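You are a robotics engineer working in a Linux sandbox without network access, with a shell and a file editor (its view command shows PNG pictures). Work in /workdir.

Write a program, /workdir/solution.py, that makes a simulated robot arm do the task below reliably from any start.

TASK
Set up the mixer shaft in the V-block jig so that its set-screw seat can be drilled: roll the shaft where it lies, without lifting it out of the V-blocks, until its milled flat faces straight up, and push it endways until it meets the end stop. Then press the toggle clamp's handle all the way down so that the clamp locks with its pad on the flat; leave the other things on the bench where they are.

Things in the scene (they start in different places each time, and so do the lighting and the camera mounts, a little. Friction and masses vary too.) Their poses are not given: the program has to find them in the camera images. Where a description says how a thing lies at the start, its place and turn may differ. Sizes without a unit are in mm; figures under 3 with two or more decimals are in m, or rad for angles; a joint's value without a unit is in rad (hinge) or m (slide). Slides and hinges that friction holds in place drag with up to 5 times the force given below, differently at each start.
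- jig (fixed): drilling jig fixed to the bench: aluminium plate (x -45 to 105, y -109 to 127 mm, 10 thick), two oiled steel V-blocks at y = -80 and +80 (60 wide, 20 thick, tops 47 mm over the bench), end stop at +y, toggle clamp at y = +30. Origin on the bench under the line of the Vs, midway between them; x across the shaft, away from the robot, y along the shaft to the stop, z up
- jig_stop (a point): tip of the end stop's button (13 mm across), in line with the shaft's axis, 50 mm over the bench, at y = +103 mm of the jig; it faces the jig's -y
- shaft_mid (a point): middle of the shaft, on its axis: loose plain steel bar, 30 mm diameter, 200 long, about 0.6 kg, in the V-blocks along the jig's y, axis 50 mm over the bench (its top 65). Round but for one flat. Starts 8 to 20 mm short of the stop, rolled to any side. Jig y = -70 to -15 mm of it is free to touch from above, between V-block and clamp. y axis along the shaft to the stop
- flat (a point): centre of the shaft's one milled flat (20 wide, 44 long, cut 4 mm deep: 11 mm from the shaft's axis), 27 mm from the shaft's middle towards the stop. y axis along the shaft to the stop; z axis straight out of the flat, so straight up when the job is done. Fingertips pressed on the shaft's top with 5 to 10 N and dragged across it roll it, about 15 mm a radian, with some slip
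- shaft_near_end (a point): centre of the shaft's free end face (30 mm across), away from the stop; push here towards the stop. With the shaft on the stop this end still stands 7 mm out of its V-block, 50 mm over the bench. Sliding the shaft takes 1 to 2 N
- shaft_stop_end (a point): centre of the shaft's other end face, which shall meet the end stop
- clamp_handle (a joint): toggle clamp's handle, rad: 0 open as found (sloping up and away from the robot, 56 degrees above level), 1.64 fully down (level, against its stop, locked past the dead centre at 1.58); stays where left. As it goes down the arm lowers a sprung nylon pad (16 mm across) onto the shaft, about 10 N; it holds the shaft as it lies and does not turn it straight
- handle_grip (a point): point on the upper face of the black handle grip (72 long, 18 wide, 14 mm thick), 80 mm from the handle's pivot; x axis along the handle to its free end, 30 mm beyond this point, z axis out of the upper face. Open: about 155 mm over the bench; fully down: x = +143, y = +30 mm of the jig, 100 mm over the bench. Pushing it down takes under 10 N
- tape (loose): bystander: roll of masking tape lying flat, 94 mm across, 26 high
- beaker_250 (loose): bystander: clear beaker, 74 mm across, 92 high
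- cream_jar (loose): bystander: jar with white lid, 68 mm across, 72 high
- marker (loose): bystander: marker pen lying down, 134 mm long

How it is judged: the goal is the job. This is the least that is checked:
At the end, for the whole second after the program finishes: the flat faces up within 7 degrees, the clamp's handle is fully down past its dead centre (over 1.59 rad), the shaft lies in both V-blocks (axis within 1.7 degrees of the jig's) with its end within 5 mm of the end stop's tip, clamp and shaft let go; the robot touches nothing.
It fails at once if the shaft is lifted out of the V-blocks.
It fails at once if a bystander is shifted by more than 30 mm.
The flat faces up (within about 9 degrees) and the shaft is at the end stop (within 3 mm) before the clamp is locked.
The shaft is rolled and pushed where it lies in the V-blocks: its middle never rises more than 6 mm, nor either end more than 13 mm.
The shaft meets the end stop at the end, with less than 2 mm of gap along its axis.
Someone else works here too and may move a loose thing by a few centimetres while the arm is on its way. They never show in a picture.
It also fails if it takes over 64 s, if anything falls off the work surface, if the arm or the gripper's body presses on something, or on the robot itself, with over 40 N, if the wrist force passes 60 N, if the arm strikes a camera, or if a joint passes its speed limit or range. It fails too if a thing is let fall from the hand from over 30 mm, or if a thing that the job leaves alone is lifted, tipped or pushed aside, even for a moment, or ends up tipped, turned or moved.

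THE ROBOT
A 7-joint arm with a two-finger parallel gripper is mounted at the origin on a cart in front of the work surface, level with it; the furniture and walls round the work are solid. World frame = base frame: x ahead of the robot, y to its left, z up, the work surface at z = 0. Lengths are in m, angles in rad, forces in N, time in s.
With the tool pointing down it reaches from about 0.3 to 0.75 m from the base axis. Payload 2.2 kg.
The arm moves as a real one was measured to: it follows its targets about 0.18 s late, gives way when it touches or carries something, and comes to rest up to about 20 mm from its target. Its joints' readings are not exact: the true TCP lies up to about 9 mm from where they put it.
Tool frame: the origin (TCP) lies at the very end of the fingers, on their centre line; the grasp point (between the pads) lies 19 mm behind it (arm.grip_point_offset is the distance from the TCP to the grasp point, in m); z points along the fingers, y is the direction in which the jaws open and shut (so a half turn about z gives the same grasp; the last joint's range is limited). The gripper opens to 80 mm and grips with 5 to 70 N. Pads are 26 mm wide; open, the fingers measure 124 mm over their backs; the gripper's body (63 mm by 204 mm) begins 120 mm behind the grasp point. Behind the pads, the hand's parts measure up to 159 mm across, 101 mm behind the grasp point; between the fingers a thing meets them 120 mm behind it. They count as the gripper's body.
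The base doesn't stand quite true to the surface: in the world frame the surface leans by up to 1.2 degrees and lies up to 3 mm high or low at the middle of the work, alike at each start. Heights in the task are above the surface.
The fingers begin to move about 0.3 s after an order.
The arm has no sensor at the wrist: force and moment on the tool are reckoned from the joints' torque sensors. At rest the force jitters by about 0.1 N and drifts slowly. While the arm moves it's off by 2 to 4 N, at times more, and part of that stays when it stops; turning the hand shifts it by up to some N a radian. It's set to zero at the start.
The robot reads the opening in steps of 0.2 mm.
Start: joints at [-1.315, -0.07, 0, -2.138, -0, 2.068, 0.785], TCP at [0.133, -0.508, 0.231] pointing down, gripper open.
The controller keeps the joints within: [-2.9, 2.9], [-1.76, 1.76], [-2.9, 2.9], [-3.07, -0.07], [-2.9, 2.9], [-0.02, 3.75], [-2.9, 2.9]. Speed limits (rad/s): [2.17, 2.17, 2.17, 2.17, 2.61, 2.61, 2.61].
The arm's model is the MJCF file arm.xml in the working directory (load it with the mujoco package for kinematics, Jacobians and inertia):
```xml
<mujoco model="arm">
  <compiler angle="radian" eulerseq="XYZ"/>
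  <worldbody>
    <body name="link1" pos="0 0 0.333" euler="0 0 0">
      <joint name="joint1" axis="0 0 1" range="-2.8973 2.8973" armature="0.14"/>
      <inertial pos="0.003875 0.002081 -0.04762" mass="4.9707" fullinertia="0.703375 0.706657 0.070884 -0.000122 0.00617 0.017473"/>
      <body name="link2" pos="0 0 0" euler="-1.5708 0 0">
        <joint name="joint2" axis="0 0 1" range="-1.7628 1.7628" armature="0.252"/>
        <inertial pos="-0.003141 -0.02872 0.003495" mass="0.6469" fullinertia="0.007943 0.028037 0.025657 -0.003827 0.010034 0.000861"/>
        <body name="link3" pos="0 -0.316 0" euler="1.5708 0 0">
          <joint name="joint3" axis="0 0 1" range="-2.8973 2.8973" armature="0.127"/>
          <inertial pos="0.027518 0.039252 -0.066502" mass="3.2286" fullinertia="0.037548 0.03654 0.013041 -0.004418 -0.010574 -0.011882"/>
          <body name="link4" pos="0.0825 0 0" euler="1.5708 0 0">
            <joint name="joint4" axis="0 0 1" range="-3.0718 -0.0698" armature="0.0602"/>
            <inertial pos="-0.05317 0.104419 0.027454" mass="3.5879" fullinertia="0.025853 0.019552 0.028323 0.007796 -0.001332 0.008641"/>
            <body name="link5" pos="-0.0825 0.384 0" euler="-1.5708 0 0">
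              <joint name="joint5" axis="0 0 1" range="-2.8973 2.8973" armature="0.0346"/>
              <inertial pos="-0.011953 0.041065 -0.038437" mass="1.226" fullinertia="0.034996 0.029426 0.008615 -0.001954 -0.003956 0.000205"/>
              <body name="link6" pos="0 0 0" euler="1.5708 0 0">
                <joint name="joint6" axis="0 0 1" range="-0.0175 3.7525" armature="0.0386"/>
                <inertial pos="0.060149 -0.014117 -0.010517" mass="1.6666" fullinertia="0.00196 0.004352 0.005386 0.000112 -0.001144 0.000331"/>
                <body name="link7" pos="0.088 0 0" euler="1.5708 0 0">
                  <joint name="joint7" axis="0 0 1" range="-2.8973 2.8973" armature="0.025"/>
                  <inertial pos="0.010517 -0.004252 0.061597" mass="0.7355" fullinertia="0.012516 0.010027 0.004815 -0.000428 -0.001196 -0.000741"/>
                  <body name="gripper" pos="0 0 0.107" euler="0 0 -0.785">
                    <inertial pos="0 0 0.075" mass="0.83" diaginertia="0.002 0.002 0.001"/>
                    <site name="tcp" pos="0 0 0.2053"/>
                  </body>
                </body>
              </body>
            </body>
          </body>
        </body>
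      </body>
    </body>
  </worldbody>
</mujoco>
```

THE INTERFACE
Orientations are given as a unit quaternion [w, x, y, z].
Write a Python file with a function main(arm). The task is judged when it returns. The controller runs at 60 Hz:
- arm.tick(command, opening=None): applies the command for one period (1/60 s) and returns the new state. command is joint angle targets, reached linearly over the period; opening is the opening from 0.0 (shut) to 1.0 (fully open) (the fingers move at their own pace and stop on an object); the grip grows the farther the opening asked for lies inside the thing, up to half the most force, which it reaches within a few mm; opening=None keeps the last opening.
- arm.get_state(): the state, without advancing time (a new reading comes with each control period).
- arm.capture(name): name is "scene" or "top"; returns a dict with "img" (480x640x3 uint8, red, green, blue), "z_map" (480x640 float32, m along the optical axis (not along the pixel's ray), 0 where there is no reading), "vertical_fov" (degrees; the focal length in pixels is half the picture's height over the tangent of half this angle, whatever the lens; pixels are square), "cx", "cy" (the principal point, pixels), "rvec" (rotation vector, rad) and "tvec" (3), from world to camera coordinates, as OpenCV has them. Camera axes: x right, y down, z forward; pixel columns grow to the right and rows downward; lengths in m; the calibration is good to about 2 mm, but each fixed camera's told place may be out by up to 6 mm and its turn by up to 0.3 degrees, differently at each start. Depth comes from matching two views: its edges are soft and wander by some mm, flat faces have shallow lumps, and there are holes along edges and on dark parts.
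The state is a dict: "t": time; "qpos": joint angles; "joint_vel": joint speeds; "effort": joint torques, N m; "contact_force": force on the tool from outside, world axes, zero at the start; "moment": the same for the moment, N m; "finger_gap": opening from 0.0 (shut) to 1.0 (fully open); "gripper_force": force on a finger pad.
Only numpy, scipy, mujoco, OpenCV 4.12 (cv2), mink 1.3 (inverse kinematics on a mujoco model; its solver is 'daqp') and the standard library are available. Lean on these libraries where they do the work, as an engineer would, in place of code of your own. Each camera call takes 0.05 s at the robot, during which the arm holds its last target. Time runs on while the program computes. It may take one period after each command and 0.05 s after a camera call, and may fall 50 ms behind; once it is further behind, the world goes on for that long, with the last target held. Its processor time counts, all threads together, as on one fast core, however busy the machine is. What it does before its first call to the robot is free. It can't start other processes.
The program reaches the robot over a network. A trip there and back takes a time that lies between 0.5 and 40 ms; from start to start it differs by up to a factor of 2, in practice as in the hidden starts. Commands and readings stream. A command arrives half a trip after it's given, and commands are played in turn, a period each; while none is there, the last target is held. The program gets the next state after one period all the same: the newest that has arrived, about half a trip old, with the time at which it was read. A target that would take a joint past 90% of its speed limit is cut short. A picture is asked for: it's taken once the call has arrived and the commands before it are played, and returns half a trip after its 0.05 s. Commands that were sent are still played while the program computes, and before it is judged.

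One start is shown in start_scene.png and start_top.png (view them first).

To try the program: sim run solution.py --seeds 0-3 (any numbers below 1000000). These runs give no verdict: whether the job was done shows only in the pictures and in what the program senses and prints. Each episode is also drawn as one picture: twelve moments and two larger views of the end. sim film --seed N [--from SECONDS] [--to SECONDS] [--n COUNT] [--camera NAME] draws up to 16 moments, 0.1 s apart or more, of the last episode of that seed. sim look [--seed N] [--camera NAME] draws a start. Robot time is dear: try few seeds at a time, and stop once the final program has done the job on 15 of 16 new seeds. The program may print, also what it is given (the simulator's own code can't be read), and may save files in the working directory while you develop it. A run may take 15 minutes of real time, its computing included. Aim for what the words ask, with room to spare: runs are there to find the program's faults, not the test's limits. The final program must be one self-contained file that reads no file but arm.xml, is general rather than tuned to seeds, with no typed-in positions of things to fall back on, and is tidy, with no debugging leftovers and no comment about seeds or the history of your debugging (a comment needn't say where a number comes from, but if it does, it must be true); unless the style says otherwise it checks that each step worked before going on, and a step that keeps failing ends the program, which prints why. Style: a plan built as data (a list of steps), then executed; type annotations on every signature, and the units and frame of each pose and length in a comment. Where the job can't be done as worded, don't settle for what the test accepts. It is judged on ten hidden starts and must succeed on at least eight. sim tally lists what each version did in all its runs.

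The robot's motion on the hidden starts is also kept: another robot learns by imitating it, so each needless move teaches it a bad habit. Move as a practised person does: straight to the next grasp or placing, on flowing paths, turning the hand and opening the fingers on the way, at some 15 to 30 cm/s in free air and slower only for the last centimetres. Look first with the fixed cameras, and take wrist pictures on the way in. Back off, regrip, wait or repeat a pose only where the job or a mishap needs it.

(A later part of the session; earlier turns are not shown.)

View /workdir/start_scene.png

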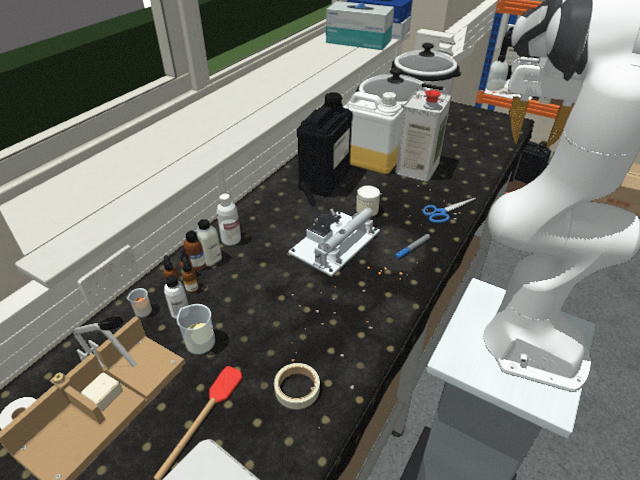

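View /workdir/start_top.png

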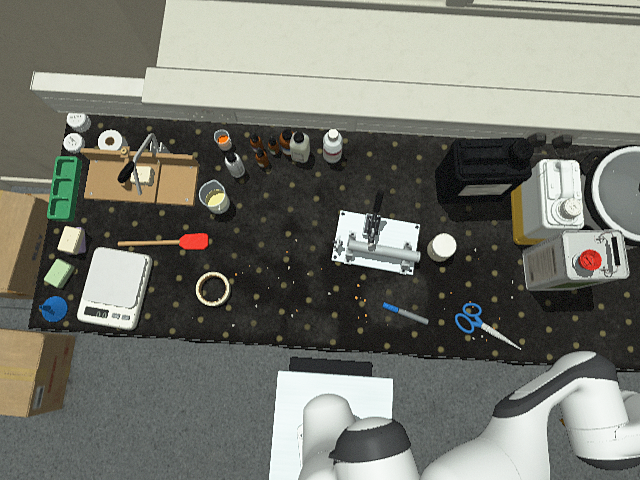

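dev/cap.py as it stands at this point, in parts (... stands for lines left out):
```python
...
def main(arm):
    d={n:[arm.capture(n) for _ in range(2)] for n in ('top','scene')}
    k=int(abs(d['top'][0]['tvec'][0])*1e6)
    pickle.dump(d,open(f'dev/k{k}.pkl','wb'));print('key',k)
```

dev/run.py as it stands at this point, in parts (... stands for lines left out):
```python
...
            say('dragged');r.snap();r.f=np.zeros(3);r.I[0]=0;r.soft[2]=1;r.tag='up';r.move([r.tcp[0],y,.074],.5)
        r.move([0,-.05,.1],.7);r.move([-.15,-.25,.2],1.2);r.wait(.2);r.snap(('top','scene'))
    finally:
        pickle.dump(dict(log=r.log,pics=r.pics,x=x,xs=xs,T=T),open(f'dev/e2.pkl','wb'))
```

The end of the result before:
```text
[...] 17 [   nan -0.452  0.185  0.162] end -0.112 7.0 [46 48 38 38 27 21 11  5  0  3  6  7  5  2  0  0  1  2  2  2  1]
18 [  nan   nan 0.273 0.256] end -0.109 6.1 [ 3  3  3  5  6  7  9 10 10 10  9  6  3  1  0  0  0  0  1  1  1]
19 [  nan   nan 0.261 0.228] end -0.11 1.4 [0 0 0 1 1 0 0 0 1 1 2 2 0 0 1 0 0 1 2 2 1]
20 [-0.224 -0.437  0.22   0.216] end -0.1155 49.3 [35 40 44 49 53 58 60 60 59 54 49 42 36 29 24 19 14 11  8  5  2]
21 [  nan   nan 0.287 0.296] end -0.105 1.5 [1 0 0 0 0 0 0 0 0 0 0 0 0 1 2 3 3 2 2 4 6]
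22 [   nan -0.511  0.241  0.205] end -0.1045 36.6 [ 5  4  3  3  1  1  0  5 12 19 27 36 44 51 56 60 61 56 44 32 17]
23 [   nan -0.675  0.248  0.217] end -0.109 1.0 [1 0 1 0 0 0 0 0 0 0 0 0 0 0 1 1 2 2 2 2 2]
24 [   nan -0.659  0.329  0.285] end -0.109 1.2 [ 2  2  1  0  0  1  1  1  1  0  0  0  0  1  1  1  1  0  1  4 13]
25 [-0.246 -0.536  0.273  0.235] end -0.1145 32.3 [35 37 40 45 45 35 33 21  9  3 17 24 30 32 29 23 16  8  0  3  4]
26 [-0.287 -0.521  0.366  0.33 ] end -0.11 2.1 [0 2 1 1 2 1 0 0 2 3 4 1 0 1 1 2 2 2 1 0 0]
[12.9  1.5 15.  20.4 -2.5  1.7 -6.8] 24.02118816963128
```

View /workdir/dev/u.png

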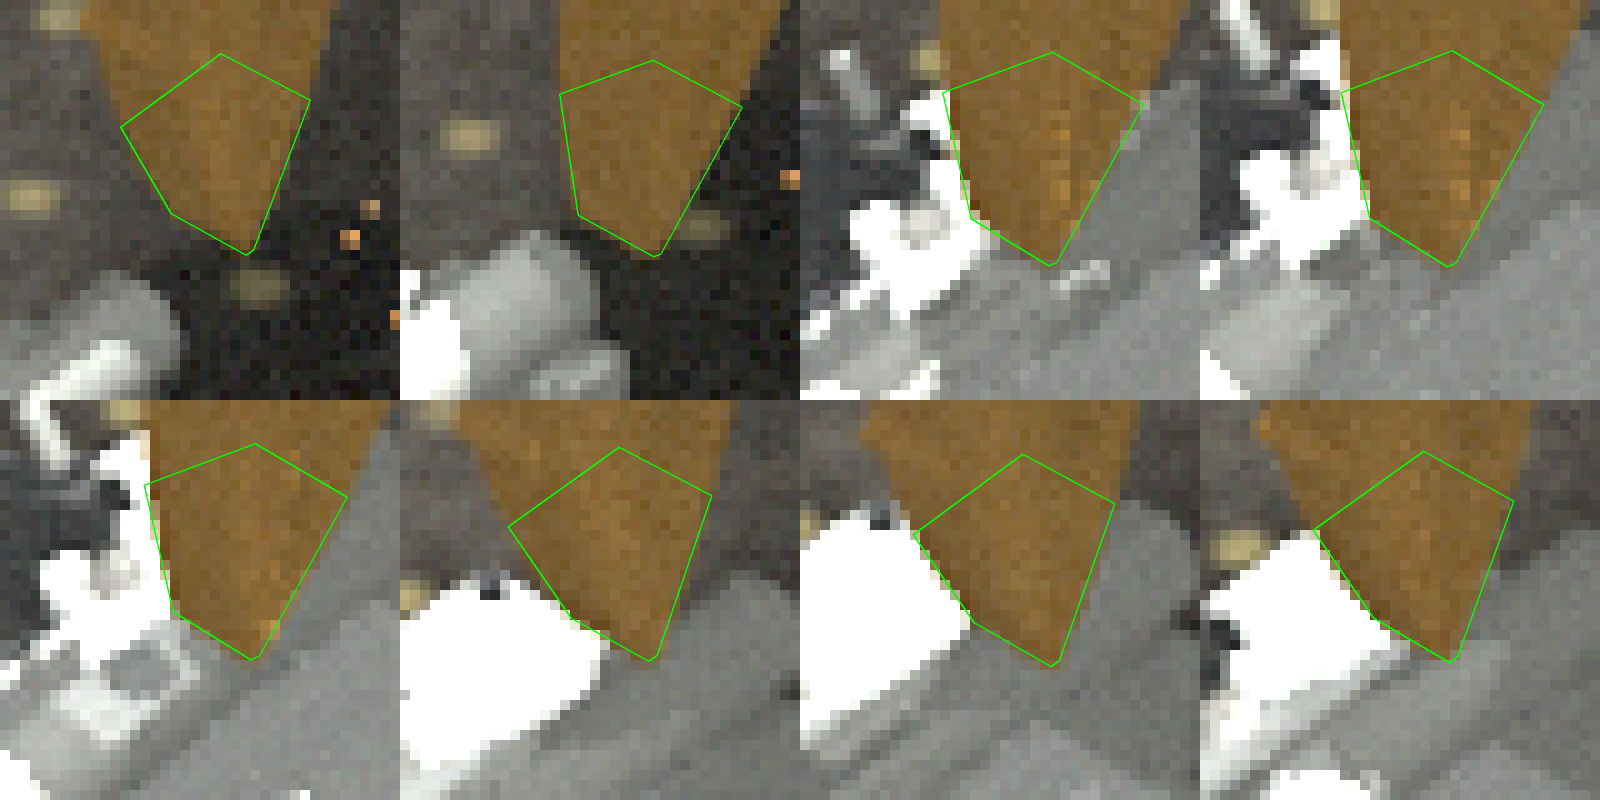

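```bash
cd /workdir; cat > solution.py <<'E'
"""Set up the mixer shaft in the V-block jig: against the end stop, flat up, clamp locked.

The cameras find the jig and tell which way round the flat is nearer to the top. The rest
is done by touch. The shut fingers push the shaft onto its stop. Then one finger of the open
hand strokes the shaft just beside the clamp's pad, where the flat comes round: the straight
fingertip sinks 4 mm as the flat turns up, and lying on the flat it holds the shaft level.
Last, the shut fingers press the handle down.

Units are m, rad, N and s. Frames:
  world  the robot's base: x ahead, y left, z up
  jig    origin on the bench between the Vs: x across the shaft, y along it to the stop, z up
  tool   origin at the TCP: z along the fingers, y the way the jaws open
"""
from __future__ import annotations

from collections import deque
from dataclasses import dataclass
from typing import Any, Callable, Sequence

import cv2
import mink
import mujoco
import numpy as np
from numpy.typing import ArrayLike
from scipy.interpolate import BPoly, CubicSpline
from scipy.ndimage import map_coordinates
from scipy.optimize import least_squares
from scipy.spatial.transform import Rotation

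Array = np.ndarray

PERIOD = 1 / 60  # s

# The jig: m, jig frame.
PLATE_CORNERS = np.array([[-0.045, -0.109], [0.105, -0.109], [0.105, 0.127], [-0.045, 0.127]])
PLATE_TOP = 0.010
AXIS_HEIGHT = 0.050
RADIUS = 0.015
SHAFT_TOP = AXIS_HEIGHT + RADIUS
SEATED_END = -0.097  # y of the shaft's free end with the other end on the stop
LARGEST_GAP = 0.020  # between shaft and stop at the start
FLAT_DEPTH = 0.004
FLAT_HALF_WIDTH = 0.0102
CLAMP_Y = 0.030
OVER_CLAMP = 0.145  # z at which the fingertips clear the clamp's arm and spindle
GRIP_OPEN = np.array([0.115, CLAMP_Y, 0.155])  # the handle's grip point, clamp open
GRIP_DOWN = np.array([0.143, CLAMP_Y, 0.100])  # the same, clamp locked
HANDLE_SLOPE = np.radians(56)  # rad above level, clamp open

# The fingers: m, tool frame. Each is a wedge with a straight inner face.
TIP_HALF_WIDTH = 0.013  # along x
TIP_THICKNESS = 0.0015  # along y
FINGER_TAPER = np.radians(26)  # rad between a finger's inner face and its back
SHUT_TIP = np.zeros(3)
NEAR_TIP = np.array([0.0, 0.040, 0.0])  # tip of the open hand's finger on the jig's -y side
OPEN, SHUT = 1.0, 0.0

# Hand orientations, tool to jig frame; the jaws open along the shaft.
FINGERS_DOWN = Rotation.from_euler("x", np.pi)
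LEAN = np.radians(12)  # rad away from the clamp; keeps the far finger clear of the shaft
PITCH = np.radians(15)  # rad towards the robot; keeps the hand clear of the wall
AT_SHAFT = Rotation.from_euler("x", LEAN) * FINGERS_DOWN
AT_HANDLE = Rotation.from_euler("y", -PITCH) * FINGERS_DOWN

# Stroking the shaft: m, jig frame.
STROKE_Y = 0.0175  # between the flat's end (y = 0.008) and the clamp's pad
STROKE_REACH = 0.0115  # x either side of the axis; the fingertip stays on the shaft's crest
HOVER = SHAFT_TOP + 0.004  # z from which the finger feels its way down
EDGE_DEPTH = 0.0007  # sunk by this much, the fingertip is riding on the flat's edge
LEVEL_DEPTH = 0.0034  # sunk by this much, the flat is level to within 4 degrees
STROKE_FORCE = 8.0  # N

X, Y, Z = np.eye(3)


class StepFailed(Exception):
    """A step did not do its job; the message says why."""


def require(condition: bool, why_not: str) -> None:
    if not condition:
        raise StepFailed(why_not)


# ------------------------------------------------------------------------------- seeing


def jig_frame(pose: Array) -> mink.SE3:
    """Jig to world, from [x, y, z (m), yaw, lean about x, lean about y (rad)], world frame."""
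    turn = Rotation.from_rotvec([pose[4], pose[5], 0]) * Rotation.from_rotvec(pose[3] * Z)
    return mink.SE3(np.r_[turn.as_quat(scalar_first=True), pose[:3]])


def grid(x: ArrayLike, y: ArrayLike, z: ArrayLike) -> Array:
    """Points (..., 3) from coordinates that broadcast together."""
    return np.stack(np.broadcast_arrays(x, y, z), axis=-1)


class Picture:
    """A camera picture. Its methods take and give points (m) in the frame passed to them."""

    def __init__(self, shot: dict[str, Any]) -> None:
        self.rgb = shot["img"].astype(np.float32)
        self.grey = self.rgb.mean(axis=2)
        self.depth = shot["z_map"]  # m along the optical axis
        self.focal = len(self.grey) / 2 / np.tan(np.radians(shot["vertical_fov"]) / 2)  # pixels
        self.centre = np.array([shot["cx"], shot["cy"]])  # pixels
        turn = Rotation.from_rotvec(shot["rvec"]).as_quat(scalar_first=True)
        self.from_world = mink.SE3(np.r_[turn, shot["tvec"]])

    def eye(self, frame: mink.SE3) -> Array:
        return (self.from_world @ frame).inverse().translation()

    def project(self, frame: mink.SE3, points: Array) -> Array:
        """Pixels (column, row) of points."""
        to_camera = (self.from_world @ frame).as_matrix()
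        seen = points @ to_camera[:3, :3].T + to_camera[:3, 3]
        return seen[..., :2] / seen[..., 2:] * self.focal + self.centre

    def unproject(self, frame: mink.SE3, pixels: Array, depth: Array) -> Array:
        """Points of pixels (column, row) at a depth (m along the optical axis)."""
        to_camera = (self.from_world @ frame).as_matrix()
        across = (pixels - self.centre) / self.focal
        seen = grid(across[..., 0] * depth, across[..., 1] * depth, depth)
        return (seen - to_camera[:3, 3]) @ to_camera[:3, :3]

    def sample(self, frame: mink.SE3, points: Array, image: Array | None = None) -> Array:
        """Values of the image (the grey one by default) where the points appear."""
        pixels = self.project(frame, points)
        return map_coordinates(self.grey if image is None else image,
                               [pixels[..., 1], pixels[..., 0]], order=1, mode="nearest")


def search_plate(top: Picture) -> Array:
    """Rough jig pose (see jig_frame): the bright, low rectangle on the dark bench."""
    world = mink.SE3.identity()
    rows, columns = np.indices(top.depth.shape)
    cloud = top.unproject(world, np.dstack([columns, rows]), top.depth)  # m, world frame
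    x, y, z = np.moveaxis(cloud, -1, 0)
    bench = cloud[(abs(z) < 0.03) & (abs(x - 0.55) < 0.25) & (abs(y) < 0.45) & (top.grey < 100)]
    require(len(bench) > 1000, "the top camera does not show the bench")
    basis = np.c_[bench[:, :2], np.ones(len(bench))]
    inliers = np.ones(len(bench), bool)
    for _ in range(3):
        plane = np.linalg.lstsq(basis[inliers], bench[inliers, 2], rcond=None)[0]
        inliers = abs(basis @ plane - bench[:, 2]) < 0.005
    height = z - cloud[..., :2] @ plane[:2] - plane[2]  # m over the bench
    plate_like = (top.grey > 110) & ((top.depth == 0) | (abs(height - PLATE_TOP) < 0.02))

    cell, half = 0.003, 55  # m; cells from the template's centre to its border
    x, y = np.mgrid[0.15:0.92:cell, -0.55:0.55:cell]  # m, world frame: all the arm can reach
    plan_view = top.sample(world, grid(x, y, grid(x, y, 1) @ plane + PLATE_TOP),
                           plate_like.astype(np.float32))
    middle, size = PLATE_CORNERS.mean(axis=0), np.ptp(PLATE_CORNERS, axis=0)  # m, jig frame
    offsets = np.moveaxis(np.mgrid[-half:half + 1, -half:half + 1], 0, -1) * cell
    matches = []
    for yaw in np.radians(np.arange(-45, 46, 3)):
        turn = Rotation.from_rotvec(yaw * Z).as_matrix()[:2, :2]
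        outside = (abs(offsets @ turn) - size / 2).max(axis=-1)
        jig_x, jig_y = np.moveaxis(offsets @ turn + middle, -1, 0)
        covered = (abs(jig_x - 0.005) < 0.025) | ((abs(jig_y - CLAMP_Y) < 0.025) & (jig_x > 0))
        bare, border = (outside < 0) & ~covered, (outside > 0) & (outside < 0.02)
        template = (bare / bare.sum() - border / border.sum()).astype(np.float32)
        _, score, _, (j, i) = cv2.minMaxLoc(cv2.matchTemplate(plan_view, template, cv2.TM_CCORR))
        origin = np.array([x[i + half, 0], y[0, j + half]]) - turn @ middle
        matches.append((score, *origin, plane @ [*origin, 1], yaw, plane[1], -plane[0]))
    score, *pose = max(matches)
    require(score > 0.5, "the jig's plate is not in the top picture")
    return np.array(pose)


def plate_edges(picture: Picture, jig: mink.SE3, reach: float) -> tuple[Array, Array, Array]:
    """Points of the plate's outline (m, jig frame), the pixels within reach (m) of them at
    which bright turns to dark, and the outline's normals in the picture."""
    points, pixels, normals = [], [], []
    steps = np.linspace(-reach, reach, 41)
    for start, end in zip(PLATE_CORNERS, np.roll(PLATE_CORNERS, -1, axis=0)):
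        along = np.r_[end - start, 0] / np.linalg.norm(end - start)
        outward = np.cross(along, Z)
        side_shows = outward @ (picture.eye(jig) - np.r_[start, 0]) > 0
        z = 0.0 if side_shows else PLATE_TOP
        ends = np.array([[*start, z], [*end, z]])
        du, dv = np.diff(picture.project(jig, ends), axis=0)[0]
        edge = np.linspace(ends[0] + 0.006 * along, ends[1] - 0.006 * along, 40)
        for point, grey in zip(edge, picture.sample(jig, edge[:, None] + np.outer(steps, outward))):
            dark = grey[-4:].mean()
            if dark > 90 or grey.max() < dark + 70:
                continue
            level = dark + 35 if side_shows else (dark + grey.max()) / 2
            last = np.flatnonzero(grey > level)[-1]
            if last + 1 < len(steps):
                shift = np.interp(level, grey[[last + 1, last]], steps[[last + 1, last]])
                points.append(point)
                pixels.append(picture.project(jig, point + shift * outward))
                normals.append(np.array([dv, -du]) / np.hypot(du, dv))
    require(len(points) > 50, "too little of the plate's outline shows")
    return np.array(points), np.array(pixels), np.array(normals)


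def fit_plate(picture: Picture, rough: Array) -> Array:
    """Jig pose (see jig_frame) that fits the plate's outline in this one camera."""
    pose = rough.copy()
    for reach in (0.020, 0.008, 0.005):  # m
        points, pixels, normals = plate_edges(picture, jig_frame(pose), reach)

        def misfit(place: Array) -> Array:
            seen = picture.project(jig_frame(np.r_[place, rough[4:]]), points)
            return ((seen - pixels) * normals).sum(axis=1)

        fit = least_squares(misfit, pose[:4], loss="cauchy", f_scale=0.4, x_scale=0.01)
        pose[:4] = fit.x
    require(np.median(abs(fit.fun)) < 0.6, "the plate's outline does not fit")
    return pose


def on_bench(picture: Picture, pose: Array) -> Array:
    """The jig pose (see jig_frame) slid along the camera's line of sight to world z = 0."""
    eye = picture.eye(mink.SE3.identity())
    return np.r_[eye + (pose[:3] - eye) * eye[2] / (eye[2] - pose[2]), pose[3:]]


def find_free_end(top: Picture, jig: mink.SE3) -> float:
    """y of the shaft's free end (m, jig frame); the farthest it can be if it does not show."""
    y = np.arange(SEATED_END - LARGEST_GAP - 0.015, SEATED_END, 0.0005)
    crest = grid(np.linspace(-0.006, 0.002, 4)[:, None], y, SHAFT_TOP - 0.002)
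    grey = top.sample(jig, crest).mean(axis=0)
    dark = grey[:6].mean()
    if grey.max() < dark + 50:
        return SEATED_END - LARGEST_GAP
    return float(y[np.argmax(grey > (dark + grey.max()) / 2)])


def flat_faces_robot(scene: Picture, jig: mink.SE3) -> bool:
    """Whether the flat breaks the even shading of the shaft's flank on the robot's side."""
    eye = scene.eye(jig) - AXIS_HEIGHT * Z  # m from the shaft's middle, jig axes
    angles = np.linspace(np.arctan2(eye[0], eye[2]) - np.radians(80), np.radians(-45), 21)[:, None]

    def shading(y_from: float, y_to: float) -> Array:
        flank = grid(RADIUS * np.sin(angles), np.linspace(y_from, y_to, 12),
                     AXIS_HEIGHT + RADIUS * np.cos(angles))
        return np.median(scene.sample(jig, flank), axis=1)

    at_flat = shading(0.002, 0.030)  # m, jig y: within the flat whatever the gap
    contrast = np.minimum(abs(at_flat - shading(-0.040, -0.020)), abs(at_flat - shading(0.050, 0.060)))
    return bool(np.percentile(contrast, 65) > 9)


def find_fingertips(scene: Picture, jig: mink.SE3, guess: Array, turn: Rotation) -> Array:
    """A point on the camera's line of sight through the shut fingertips (m, jig frame),
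    found by matching the wedge's outline near the guess; turn is tool to jig frame."""
    length = 0.040  # m of the fingers that is matched
    wedge = np.array([[i * TIP_HALF_WIDTH, j * (TIP_THICKNESS + back * np.tan(FINGER_TAPER)), -back]
                      for i in (-1, 1) for j in (-1, 1) for back in (0, length)])  # m, tool frame
    tip = scene.project(jig, guess)
    zoom, half, search = 5, 9, 11  # subpixels a pixel; template half size and search range, pixels
    outline = (scene.project(jig, guess + turn.apply(wedge)) - tip + half) * zoom
    template = np.zeros((2 * half * zoom + 1,) * 2, np.float32)
    cv2.fillConvexPoly(template, cv2.convexHull(np.round(outline * 16).astype(np.int32)), 1.0, shift=4)

    red, green, blue = np.moveaxis(scene.rgb, -1, 0)
    orange = np.clip(((red - blue) / (red + green + blue + 30) - 0.05) / 0.18, 0, 1)
    span = np.arange(-(half + search) * zoom, (half + search) * zoom + 1) / zoom
    window = map_coordinates(orange, np.meshgrid(tip[1] + span, tip[0] + span, indexing="ij"), order=1)
    _, score, _, corner = cv2.minMaxLoc(cv2.matchTemplate(window, template, cv2.TM_CCOEFF_NORMED))
    require(score > 0.75, "the fingertips do not show in the scene picture")
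    depth = (scene.from_world @ jig).apply(guess)[2]
    return scene.unproject(jig, tip + np.array(corner) / zoom - search, depth)


# ------------------------------------------------------------------------------- moving


class Hand:
    """Leads a fingertip along a path in the jig frame.

    The arm acts as a spring to its joint targets, with friction in the joints. So each target
    is set off from the path by the stretch that yields the torque the motion needs.
    """

    # An approximate model of the arm.
    TOOL_STIFFNESS = np.repeat([380.0, 15.0], 3)  # N/m, N m/rad
    TOOL_DAMPING = np.repeat([37.0, 2.0], 3)  # N s/m, N m s/rad
    JOINT_STIFFNESS = np.array([48.0, 36, 60, 30, 42, 30, 12])  # N m/rad
    JOINT_DAMPING = np.array([4.0, 6, 5, 5, 3, 2, 1])  # N m s/rad
    JOINT_FRICTION = np.array([0.85, 0.95, 0.5, 0.75, 0.7, 0.85, 0.4])  # N m
    SAG = 3.0  # N
    DELAY = 8  # periods
    BUMP = 25.0  # N; more than this in free air stops the motion

    def __init__(self, arm: Any, jig: mink.SE3) -> None:
        self.arm = arm
        self.jig = jig  # jig to world, as the joints' readings have it
        self.model = mujoco.MjModel.from_xml_path("arm.xml")
        self.state = arm.get_state()
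        self.wanted = mink.Configuration(self.model, self.state["qpos"])
        self.actual = mink.Configuration(self.model, self.state["qpos"])
        self.reach_task = mink.FrameTask("tcp", "site", position_cost=1.0, orientation_cost=0.5)
        self.elbow_task = mink.PostureTask(self.model, cost=[0, 0, 0.005, 0, 0, 0, 0], gain=0.01)
        self.elbow_task.set_target(self.state["qpos"])
        self.limits = [mink.ConfigurationLimit(self.model, min_distance_from_limits=0.08)]
        self.tip = SHUT_TIP  # m, tool frame: the point that is led
        self.opening = OPEN
        self.force = np.zeros(3)  # N, jig frame: on the hand, smoothed
        self.trim = self.SAG * Z  # N, jig frame: integral of the path error
        self.friction = np.zeros(7)  # share of each joint's friction that is made up for
        self.command = self.state["qpos"]  # rad
        self.measure()
        self.aim_turn = self.turn
        self.relax()

    def measure(self) -> None:
        """Update the tip's place (m, jig frame) and the hand's turn (tool to jig frame)."""
        self.actual.update(self.state["qpos"])
        tool = self.jig.inverse() @ self.actual.get_transform_frame_to_world("tcp", "site")
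        self.place = tool.apply(self.tip)
        self.turn = Rotation.from_quat(tool.rotation().wxyz, scalar_first=True)

    def solve(self, place: Array, turn: Rotation) -> None:
        """Bring the wanted joints to a tip place (m, jig frame) and turn (tool to jig frame)."""
        tool = mink.SE3(np.r_[turn.as_quat(scalar_first=True), place - turn.apply(self.tip)])
        self.reach_task.set_target(self.jig @ tool)
        for _ in range(2):
            speeds = mink.solve_ik(self.wanted, [self.reach_task, self.elbow_task], PERIOD, "daqp",
                                   damping=1e-6, limits=self.limits)
            self.wanted.integrate_inplace(speeds, PERIOD)
        self.aim, self.aim_turn = place, turn

    def relax(self) -> None:
        """Start the next path from where the tip is, letting any push on a thing die away."""
        self.measure()
        self.solve(self.place, self.aim_turn)
        self.trail = deque([self.aim] * self.DELAY, self.DELAY)
        self.places = deque([self.place] * self.DELAY, self.DELAY)
        self.speeds, self.accelerations = np.zeros(7), np.zeros(7)
        self.carry: Array | None = None  # rad; fading jump of the joint targets

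    def lead_by(self, tip: Array) -> None:
        """Lead another point of the hand (m, tool frame) from now on."""
        self.tip = tip
        self.relax()

    def correct(self, true_place: Array) -> None:
        """Shift the jig frame so that the tip is now at this place (m, jig frame)."""
        self.jig = self.jig @ mink.SE3.from_translation(self.place - true_place)
        self.relax()

    def velocity(self) -> Array:
        """Of the tip: m/s, jig frame."""
        return (self.places[-1] - self.places[0]) / ((self.DELAY - 1) * PERIOD)

    def tick(self, place: Array, turn: Rotation, push: ArrayLike = 0.0, held: ArrayLike = 1.0) -> None:
        """One period towards a tip place (m) and turn, with a push (N), all in the jig frame.
        Errors are worked off along the axes where held is 1; along the others the hand yields."""
        before = self.wanted.q
        self.solve(place, turn)
        change = 0.6 * ((self.wanted.q - before) / PERIOD - self.speeds)
        self.speeds += change
        self.accelerations += 0.5 * (change / PERIOD - self.accelerations)

        data, to_jig = self.wanted.data, self.jig.rotation().inverse().as_matrix()
        at_tcp, at_tip, inertial = np.zeros((6, 7)), np.zeros((3, 7)), np.zeros(7)
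        mujoco.mj_jacSite(self.model, data, at_tcp[:3], at_tcp[3:], self.model.site("tcp").id)
        mujoco.mj_jac(self.model, data, at_tip, None, self.jig.apply(place), self.model.body("gripper").id)
        mujoco.mj_makeM(self.model, data)
        mujoco.mj_mulM(self.model, data, inertial, self.accelerations)

        error = np.clip((self.trail[0] - self.place) * held, -0.01, 0.01)  # m, jig frame
        self.trim = np.clip(self.trim + 800 * PERIOD * np.clip(error, -0.004, 0.004), -8, 8)
        heading = self.speeds + np.linalg.pinv(at_tcp)[:, :3] @ (2.0 * error @ to_jig)  # rad/s
        self.friction += 0.35 * (np.tanh(heading / 0.008) - self.friction)
        torque = (np.clip(inertial, -5, 5) + self.JOINT_FRICTION * self.friction
                  + self.JOINT_DAMPING * self.speeds
                  + at_tcp.T @ (self.TOOL_DAMPING * (at_tcp @ self.speeds))
                  + (to_jig @ at_tip).T @ (self.trim + 150 * error + push))
        stiffness = at_tcp.T @ (self.TOOL_STIFFNESS[:, None] * at_tcp) + np.diag(self.JOINT_STIFFNESS)
        target = self.wanted.q + np.linalg.solve(stiffness, torque)
        self.carry = 0.75 * (self.command - target if self.carry is None else self.carry)
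        self.command = target + self.carry

        self.state = self.arm.tick(self.command, self.opening)
        self.measure()
        self.trail.append(place)
        self.places.append(self.place)
        self.force += 0.3 * (to_jig @ self.state["contact_force"] - self.force)

    def glide(self, controls: Sequence[ArrayLike], turn: Rotation, speed: float = 0.3,
              ramp: float = 0.4, opening: float | None = None, above: float = 0.0) -> None:
        """Follow the Bezier curve with these control points (m, jig frame) at a speed (m/s)
        reached within ramp (s), turning to turn (tool to jig frame) on the way. The fingers
        are sent to the opening once the path is higher than above (m, jig frame)."""
        points = BPoly(np.array([self.aim, *controls])[:, None], [0, 1])(np.linspace(0, 1, 80))
        distance = np.r_[0, np.cumsum(np.linalg.norm(np.diff(points, axis=0), axis=1))]
        path = CubicSpline(distance / distance[-1], points)
        cruise = np.ones(round(max(distance[-1] / speed, ramp) / PERIOD))
        pace = np.convolve(cruise, np.hanning(round(ramp / PERIOD) + 2)[1:-1])
        first_turn = self.aim_turn
        swing = (turn * first_turn.inv()).as_rotvec()
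        for share in np.cumsum(pace) / pace.sum():
            self.tick(path(share), Rotation.from_rotvec(swing * share) * first_turn)
            if opening is not None and self.aim[2] > above:
                self.opening = opening
            require(np.linalg.norm(self.force) < self.BUMP, "the hand ran into something")

    def settle(self, done: Callable[[], bool], why_not: str) -> None:
        """Hold the path's end until done, for a second and a half at most."""
        for _ in range(round(1.5 / PERIOD)):
            if done():
                return
            self.tick(self.aim, self.aim_turn)
        raise StepFailed(why_not)


# ------------------------------------------------------------------------------- the job


def edge_offset(depth: float) -> float:
    """How far from the axis (m, along jig x) the flat's upper edge is when it lies depth (m)
    below the shaft's crest."""
    return float(np.sqrt(RADIUS**2 - (RADIUS - np.clip(depth, 0, FLAT_DEPTH)) ** 2))


class Job:
    """The steps of the job, and what each leaves known to the next."""

    hand: Hand
    scene_jig: mink.SE3  # jig to world, as the scene camera has it
    free_end: float  # m, jig y of the shaft's free end at the start
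    sight: Array  # unit vector, jig frame: the scene camera's line of sight to the fingertips
    direction: float  # +1 or -1: the way along jig x in which to stroke

    def __init__(self, arm: Any) -> None:
        self.arm = arm
        self.crest_known = False  # whether the jig frame's height has been set by touch
        self.depth = 0.0  # m below the shaft's crest at which the last stroke ended
        self.backslide = 0.0  # m, along jig -y: the most the strokes can have moved the shaft

    def look(self) -> None:
        top, scene = Picture(self.arm.capture("top")), Picture(self.arm.capture("scene"))
        rough = search_plate(top)
        by_top, by_scene = fit_plate(top, rough), fit_plate(scene, rough)
        self.scene_jig = jig_frame(by_scene)
        self.free_end = find_free_end(top, jig_frame(by_top))
        self.direction = 1.0 if flat_faces_robot(scene, self.scene_jig) else -1.0
        self.hand = Hand(self.arm, jig_frame((on_bench(top, by_top) + on_bench(scene, by_scene)) / 2))

    def reach_free_end(self) -> None:
        behind = np.array([0, self.free_end - 0.022, SHAFT_TOP - 0.003])  # m, jig frame
        self.hand.glide([behind + [0, -0.03, 0.13], behind], AT_SHAFT, ramp=0.5, opening=SHUT)
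        self.hand.settle(lambda: self.hand.state["finger_gap"] < 0.02
                         and np.linalg.norm(self.hand.place - behind) < 0.005
                         and np.linalg.norm(self.hand.velocity()) < 0.03,
                         "the shut fingers did not arrive behind the shaft")

    def sight_fingertips(self) -> None:
        """Take out the cameras' and the arm's errors across the scene camera's line of sight."""
        hand = self.hand
        scene = Picture(self.arm.capture("scene"))
        hand.state = self.arm.get_state()
        hand.measure()
        seen = find_fingertips(scene, self.scene_jig, hand.place, hand.turn)
        sight = seen - scene.eye(self.scene_jig)
        self.sight = sight / np.linalg.norm(sight)
        weighted = self.sight * [1, 1, 3]  # the height is the best known coordinate so far
        hand.correct(seen + self.sight * (weighted @ (hand.place - seen)) / (weighted @ self.sight))

    def push_to_stop(self) -> None:
        """Push the free end until the shaft stalls; that fixes the frame along the line of sight."""
        hand = self.hand
        idle, speed = hand.force[1], 0.0  # N, m/s
        while not (idle - hand.force[1] > 4.5 and hand.velocity()[1] < 0.003
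                   and hand.trail[0][1] - hand.place[1] > 0.003):
            require(hand.aim[1] < SEATED_END + 0.020, "the shaft did not meet the end stop")
            speed += 0.15 * ((0.05 if hand.aim[1] < SEATED_END - 0.016 else 0.022) - speed)
            centring = (AXIS_HEIGHT * Z - hand.aim) * [1, 0, 1] / 0.007  # m per m of advance
            hand.tick(hand.aim + (Y + centring) * speed * PERIOD, AT_SHAFT,
                      held=[1, hand.aim[1] < self.free_end - 0.005, 1])
        # The finger's sloping back lies on the top of the end face.
        back = np.array([0, 1, -np.tan(FINGER_TAPER - LEAN)])
        miss = back @ (np.array([0, SEATED_END - TIP_THICKNESS, SHAFT_TOP]) - hand.place)  # m
        require(miss < 0.010, "the shaft stuck short of the end stop")
        hand.correct(hand.place + self.sight * miss / (back @ self.sight))

    def stroke_start(self) -> Array:
        """Where the next stroke begins (m, jig frame): at full reach, or so that it ends with
        the fingertip centred on the flat."""
        run = STROKE_REACH if self.depth < EDGE_DEPTH else FLAT_HALF_WIDTH - edge_offset(self.depth)
        return np.array([-self.direction * run, STROKE_Y, HOVER])

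    def straddle_clamp(self) -> None:
        """Open the hand on the way over the clamp and bring the near finger down beside it."""
        hand = self.hand
        hand.lead_by(NEAR_TIP)
        start = self.stroke_start()
        hand.glide([hand.aim + [0, -0.020, 0.045], hand.aim * [1, 1, 0] + [0, 0.01, OVER_CLAMP + 0.03],
                    start + [0, -0.012, 0.145], start + [0, -0.010, 0.060], start],
                   AT_SHAFT, speed=0.22, opening=OPEN, above=SHAFT_TOP)
        require(hand.state["finger_gap"] > 0.97, "the fingers did not open")

    def tip_height(self) -> float:
        """z of the fingertip's straight edge where it crosses the shaft's axis (m, jig frame)."""
        edge = self.hand.turn.apply(X)
        return float(self.hand.place[2] - self.hand.place[0] * edge[2] / edge[0])

    def touch_down(self) -> tuple[float, float]:
        """Press the fingertip onto the shaft. Gives the force reading in free air and the push
        that it took (N, jig z)."""
        hand = self.hand
        idle, push = hand.force[2], 0.0
        while hand.force[2] - idle < 0.6 * STROKE_FORCE or hand.velocity()[2] < -0.006:
            require(hand.place[2] > SHAFT_TOP - 0.012 and push > -30, "the finger missed the shaft")
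            push -= 3.5 * PERIOD * (STROKE_FORCE - (hand.force[2] - idle))
            hand.tick(hand.aim, AT_SHAFT, push * Z, held=[1, 1, 0])
        return idle, push

    def set_crest(self) -> None:
        """Take the fingertip's present height as that of the shaft's crest."""
        self.crest = self.tip_height()
        self.crest_known = True

    def hop(self, place: Array) -> None:
        """Lift the finger straight off the shaft and bring it over a place (m, jig frame)."""
        hand = self.hand
        hand.relax()
        apex = HOVER + 0.011  # m, jig z of the control points
        hand.glide([[*hand.aim[:2], apex], [*place[:2], apex], place], AT_SHAFT, speed=0.1, ramp=0.3)

    def stroke(self) -> bool:
        """Drag the fingertip across the shaft once. True if it ends lying on the level flat."""
        hand, way = self.hand, self.direction
        idle, push = self.touch_down()
        if not self.crest_known:
            self.set_crest()
        deepest, aim_at_deepest = -np.inf, hand.aim[0]  # m
        speed, drag, farthest = 0.0, 0.0, hand.place[1]  # m/s, N, m
        while True:
            self.depth = self.crest - self.tip_height()
            if self.depth > deepest + 0.0001:
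                deepest, aim_at_deepest = self.depth, hand.aim[0]
            stalled_for = way * (hand.aim[0] - aim_at_deepest)  # m led on without sinking
            along = way * hand.place[0]  # m past the axis
            on_edge = deepest > EDGE_DEPTH
            level = self.depth > LEVEL_DEPTH and stalled_for > 0.002 and along < 0.008
            too_far = along + FLAT_HALF_WIDTH - edge_offset(self.depth) > 0.006
            if level or (on_edge and too_far and self.depth < LEVEL_DEPTH) or along > STROKE_REACH - 0.003:
                break
            require(not on_edge or (stalled_for < 0.006 and self.depth > deepest - 0.0006),
                    "the fingertip did not settle on the flat")
            require(way * hand.aim[0] < STROKE_REACH + 0.012, "the shaft does not turn")
            speed += 0.2 * ((0.012 if on_edge else 0.030) - speed)
            drag += 0.2 * ((0.0 if on_edge else 3.0) - drag)
            push -= 3.0 * PERIOD * (STROKE_FORCE - (hand.force[2] - idle))
            # The push along y keeps the turning shaft on its stop.
            hand.tick(hand.aim + way * speed * PERIOD * X, AT_SHAFT, [way * drag, 2.0, push], held=0)
            farthest = max(farthest, hand.place[1])
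        self.backslide = farthest - hand.place[1]
        return level

    def roll_flat_up(self) -> None:
        for _ in range(7):
            if self.stroke():
                return
            self.hop(self.stroke_start() + (self.crest - SHAFT_TOP) * Z)
        raise StepFailed("the flat did not come round")

    def gauge_crest(self) -> None:
        """Touch the round part of the shaft for its true height, then make ready to roll back."""
        self.hop(np.array([0, -0.002, HOVER]))
        self.touch_down()
        self.set_crest()
        self.direction = -self.direction
        self.hop(self.stroke_start())

    def reach_handle(self) -> None:
        hand = self.hand
        hand.correct(hand.place + (SHAFT_TOP - self.crest) * Z)
        hand.lead_by(SHUT_TIP)
        before = handle_path(-0.2)
        hand.glide([hand.aim + [0, -0.010, 0.060], hand.aim * [0, 1, 0] + [0, -0.02, OVER_CLAMP + 0.04],
                    before + [-0.045, 0, 0.035], before],
                   AT_HANDLE, speed=0.17, opening=SHUT, above=OVER_CLAMP - 0.025)
        hand.settle(lambda: hand.state["finger_gap"] < 0.03, "the fingers did not shut")

    def press_handle(self) -> None:
        hand = self.hand
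        idle, share, rate, push = hand.force.copy(), -0.2, 0.0, 0.0
        while True:
            load = np.linalg.norm(hand.force - idle)  # N
            left = hand.place[2] - handle_path(1.0)[2]  # m
            if left < 0.004 and load > 16 and hand.velocity()[2] > -0.002:
                break
            require(load < 45 and share < 1.6, "the handle did not go all the way down")
            rate += 0.12 * ((0.9 if share < 0.8 else 0.4) - rate)
            share += rate * PERIOD
            hand.tick(handle_path(share), AT_HANDLE, held=[0, 1, 0])

    def withdraw(self) -> None:
        hand = self.hand
        hand.relax()
        hand.glide([hand.aim + [0, 0, 0.03], hand.aim + [-0.02, 0, 0.06]], AT_HANDLE, speed=0.18)
        hand.settle(lambda: np.linalg.norm(hand.place - hand.aim) < 0.01, "the hand did not come away")


def handle_path(share: float) -> Array:
    """Place of the TCP (m, jig frame) with the handle this share of its way down. Below 0 and
    above 1 the path runs straight on."""
    def at(slope: float, grip: Array) -> tuple[Array, Array]:
        along = np.array([np.cos(slope), 0, np.sin(slope)])
        normal = np.cross(along, Y)
        return grip + 0.002 * along + TIP_HALF_WIDTH * abs(np.sin(slope - PITCH)) * normal, -normal

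    (first, first_way), (last, last_way) = at(HANDLE_SLOPE, GRIP_OPEN), at(0.0, GRIP_DOWN)
    length = 1.04 * np.linalg.norm(last - first)
    arc = BPoly.from_derivatives([0, 1], [[first, length * first_way], [last, length * last_way]])
    inside = np.clip(share, 0, 1)
    return arc(inside) + (share - inside) * arc(inside, 1)


@dataclass(frozen=True)
class Step:
    """An action that raises StepFailed unless it worked, and what to do before trying again."""

    name: str
    action: Callable[[], None]
    tries: int = 1
    recover: Callable[[], None] | None = None


def build_plan(job: Job) -> list[Step]:
    return [
        Step("find the jig", job.look, tries=3),
        Step("reach behind the shaft", job.reach_free_end),
        Step("sight the fingertips", job.sight_fingertips, tries=3),
        Step("push the shaft to the stop", job.push_to_stop),
        Step("straddle the clamp", job.straddle_clamp),
        Step("roll the flat up", job.roll_flat_up, tries=3, recover=job.gauge_crest),
        Step("reach the handle", job.reach_handle),
        Step("press the handle down", job.press_handle),
        Step("withdraw", job.withdraw),
    ]


def execute(step: Step) -> None:
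    for attempt in range(1, step.tries + 1):
        try:
            return step.action()
        except StepFailed as failure:
            if attempt == step.tries:
                raise
            print(f"{step.name}: {failure}; trying again")
            if step.recover:
                step.recover()


def main(arm: Any) -> None:
    cv2.setNumThreads(1)
    for step in build_plan(Job(arm)):
        try:
            execute(step)
        except StepFailed as failure:
            print(f"Gave up at '{step.name}': {failure}")
            return
    print("Done: shaft on the stop, flat up, clamp locked")
E
cat > dev/wrap.py <<'E'

# ---- dev instrumentation ----
import pickle,time as _time
_LOG=[];_PICS=[];_TAG=[''];_JOB=[]
_tick=Hand.tick
def _t(s,place,turn,push=0.,held=1.):
    _tick(s,place,turn,push,held);j=_JOB[0]
    _LOG.append(dict(t=s.state['t'],tcp=s.place,ref=s.trail[0],F=s.force.copy(),Rerr=(s.turn*turn.inv()).as_rotvec(),tag=_TAG[0],gap=s.state['finger_gap'],h=j.tip_height(),q=s.state['qpos'],cmd=s.command,trim=s.trim,push=push+np.zeros(3)))
Hand.tick=_t
_ji=Job.__init__
def _j(s,arm): _ji(s,arm);_JOB[:]=[s]
Job.__init__=_j
def _wrap(cls,n,show):
    f=getattr(cls,n)
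    def g(s,*a,**k):
        old=_TAG[0];_TAG[0]=n;b=getattr(s,'place',None)
        try: r=f(s,*a,**k);return r
        finally: _TAG[0]=old;print(n,show(s,b))
    setattr(cls,n,g)
_mm=lambda v:np.round(np.array(v)*1e3,1)
for _n in [n for n in('look','reach_free_end','push_to_stop','straddle_clamp','stroke','gauge_crest','reach_handle','press_handle','withdraw') if hasattr(Job,n)]:
    _wrap(Job,_n,lambda s,b:f"t={s.hand.state['t']:.1f} at {_mm(s.hand.place)} F={s.hand.force.round(1)} dir {s.direction} depth {_mm(s.depth)} crest {_mm(getattr(s,'crest',0))} back {_mm(s.backslide)}")
_wrap(Hand,'correct',lambda s,b:_mm(s.place-b))
_main=main
def main(arm):
    class A:
        def __getattr__(s,n): return getattr(arm,n)
        def capture(s,n): c=arm.capture(n);_PICS.append((n,c));return c
    a=A()
    try:
        _main(a);h=_JOB[0].hand;n=len(_LOG);_TAG[0]='after'
        h.relax();h.glide([h.aim*[1,1,0]+[0,0,.24],np.array([-.15,-.3,.25])],AT_SHAFT,speed=.5);[h.tick(h.aim,h.aim_turn) for _ in range(8)]
        for c in('top','scene'):a.capture(c)
    finally:
        k=int(abs(_PICS[0][1]['tvec'][0])*1e6);print('key',k);pickle.dump(dict(log=_LOG,pics=_PICS),open(f'dev/k{k}.pkl','wb'))
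E
cat > dev/go.sh <<'E'
cd /workdir; cat solution.py dev/wrap.py > dev/run.py; sim run dev/run.py --seeds $1 > dev/out.txt 2>&1; cat dev/out.txt >> dev/all.txt; grep -v "drawn, pic" dev/out.txt
awk '/^seed [0-9]+:/{s=$2;sub(":","",s)} /key [0-9]+/{system("mv dev/k"$NF".pkl dev/r"s".pkl")}' dev/out.txt
E
cat > dev/t2.py <<'E'
import sys,time;sys.path.insert(0,'.')
from local import *
from plot import plot
exec(open('solution.py').read().replace('from __future__ import annotations','')+open('dev/wrap.py').read())
def run(direction=None,off=(0,0,0),draw=False,**k):
    _LOG.clear();a=Local(**k);j=Job(a);T=a.T.copy();T[:3,3]+=T[:3,:3]@off
    j.hand=Hand(a,mink.SE3.from_matrix(T));j.free_end=-.097-k.get('gap',.014);j.direction=direction or -np.sign(k.get('roll',-1));j.sight=np.array([.4,-.65,-.65])
    try:
        for s in build_plan(j):
            if s.name in('find the jig','sight the fingertips','press the handle down','withdraw'):continue
            execute(s)
    except StepFailed as e: print('FAIL',e)
    tr=np.array(a.truth);print('RESULT',k,tr[-1,:5].round(1),'rise',tr[:,4].max().round(1),'F',abs(tr[:,5:]).max(0).round(1))
    if draw:
        g=lambda k:np.array([l[k] for l in _LOG]);t=g('t');m=t>3;A,B=g('tcp')*1e3,g('ref')*1e3
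        plot(t[m],[('x',np.c_[A[:,0],B[:,0]].clip(-20,20)[m]),('h',g('h').clip(.058,.078)[m]*1e3),('F',tr[m,5:]),('err',(A-B).clip(-8,8)[m]),('roll',tr[m,1]),('pos',tr[m,2:5].clip(-2,2))],'dev/p.png')
    return tr
if __name__=='__main__':
    t=time.time();run(roll=2.6,draw=True);print(time.time()-t)
E
python - <<'E'
s=open('dev/local.py').read()
s=s.replace("""fv=' '.join(f'{a*w} {b*t} {.2053-z}' for a in(-1,1) for b in(-1,1) for t,z in((tip,0),(.022,.06),(.022,.13)))""","""fv=' '.join(f'{a*w} {b*t} {.2053-z}' for a in(-1,1) for b in(0,1) for t,z in((.0015,0),(.022,.042),(.022,.13)))""")
s=s.replace("""f'<geom name="fin" type="mesh" mesh="f" friction="{muf}" priority="2"/><site name="tcp"')""","""f'<body name="f1"><inertial pos="0 0 0" mass="1e-5" diaginertia="1e-9 1e-9 1e-9"/><geom type="mesh" mesh="f" friction="{muf}" priority="2"/></body><body name="f2" euler="0 0 3.14159"><inertial pos="0 0 0" mass="1e-5" diaginertia="1e-9 1e-9 1e-9"/><geom type="mesh" mesh="f" friction="{muf}" priority="2"/></body><site name="tcp"')""")
s=s.replace("d.body('gripper').cfrc_ext[3:]/4","(d.body('f1').cfrc_ext[3:]+d.body('f2').cfrc_ext[3:])/4")
s=s.replace("s.o=s.o if o is None else o;","s.oq.append(o);s.o+=np.clip(s.oq.popleft()-s.o,-1/55,1/55);m.body('f1').pos[1]=.04*s.o;m.body('f2').pos[1]=-.04*s.o;")
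s=s.replace("s.o=1;","s.o=1;s.oq=collections.deque([1]*18);m.body_sameframe[:]=0;")
s=s.replace('size=".008 .02" pos=".005 .03 .095"','size=".008 .025" pos=".012 .03 .1"')
open('dev/local.py','w').write(s)
E
python -c "
import pickle,numpy as np
L=pickle.load(open('dev/e2.pkl','rb'))['log'];print([(round(l['t'],2),round(l['finger_gap'],2)) for l in L[:110:6]])"; python dev/t2.py
```

View /workdir/dev/p.png

```text
[(0.38, 1.0), (0.47, 1.0), (0.57, 1.0), (0.68, 1.0), (0.78, 0.95), (0.88, 0.83), (0.97, 0.71), (1.07, 0.59), (1.18, 0.46), (1.27, 0.34), (1.38, 0.22), (1.48, 0.09), (1.57, 0.01), (1.68, 0.01), (1.77, 0.01), (1.88, 0.01), (1.98, 0.01), (2.08, 0.01), (2.17, 0.01)]
reach_free_end t=2.7 at [  -0.3 -133.1   59.5] F=[-1.7  1.4  0.7] dir -1.0 depth 0.0 crest 0.0 back 0.0
correct [ 0.1 -0.1 -0.1]
push_to_stop t=4.0 at [   0.5 -101.8   51.6] F=[-3.5 -3.7  7.3] dir -1.0 depth 0.0 crest 0.0 back 0.0
straddle_clamp t=5.7 at [11.6 17.3 66.8] F=[-1.5  0.1 -0.6] dir -1.0 depth 0.0 crest 0.0 back 0.0
stroke t=7.0 at [-8.5 17.5 65.2] F=[ 1.9 -1.9  7.5] dir -1.0 depth -0.0 crest 65.1 back 0.0
stroke t=9.0 at [-5.8 16.4 64.4] F=[-0.4 -1.1  5.2] dir -1.0 depth 0.8 crest 65.1 back 0.0
stroke t=10.4 at [ 0.8 14.1 61.1] F=[-3.2 -2.5  7.8] dir -1.0 depth 4.0 crest 65.1 back 0.0
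correct [ 0.   0.  -0.1]
reach_handle t=12.1 at [ 97.8  30.6 167.5] F=[-0.9  0.6  1.6] dir -1.0 depth 4.0 crest 65.1 back 0.0
RESULT {'roll': 2.6} [12.1  1.   0.   0.  -0. ] rise 0.0 F [14.3 11.  40.5]
5.33238673210144
```

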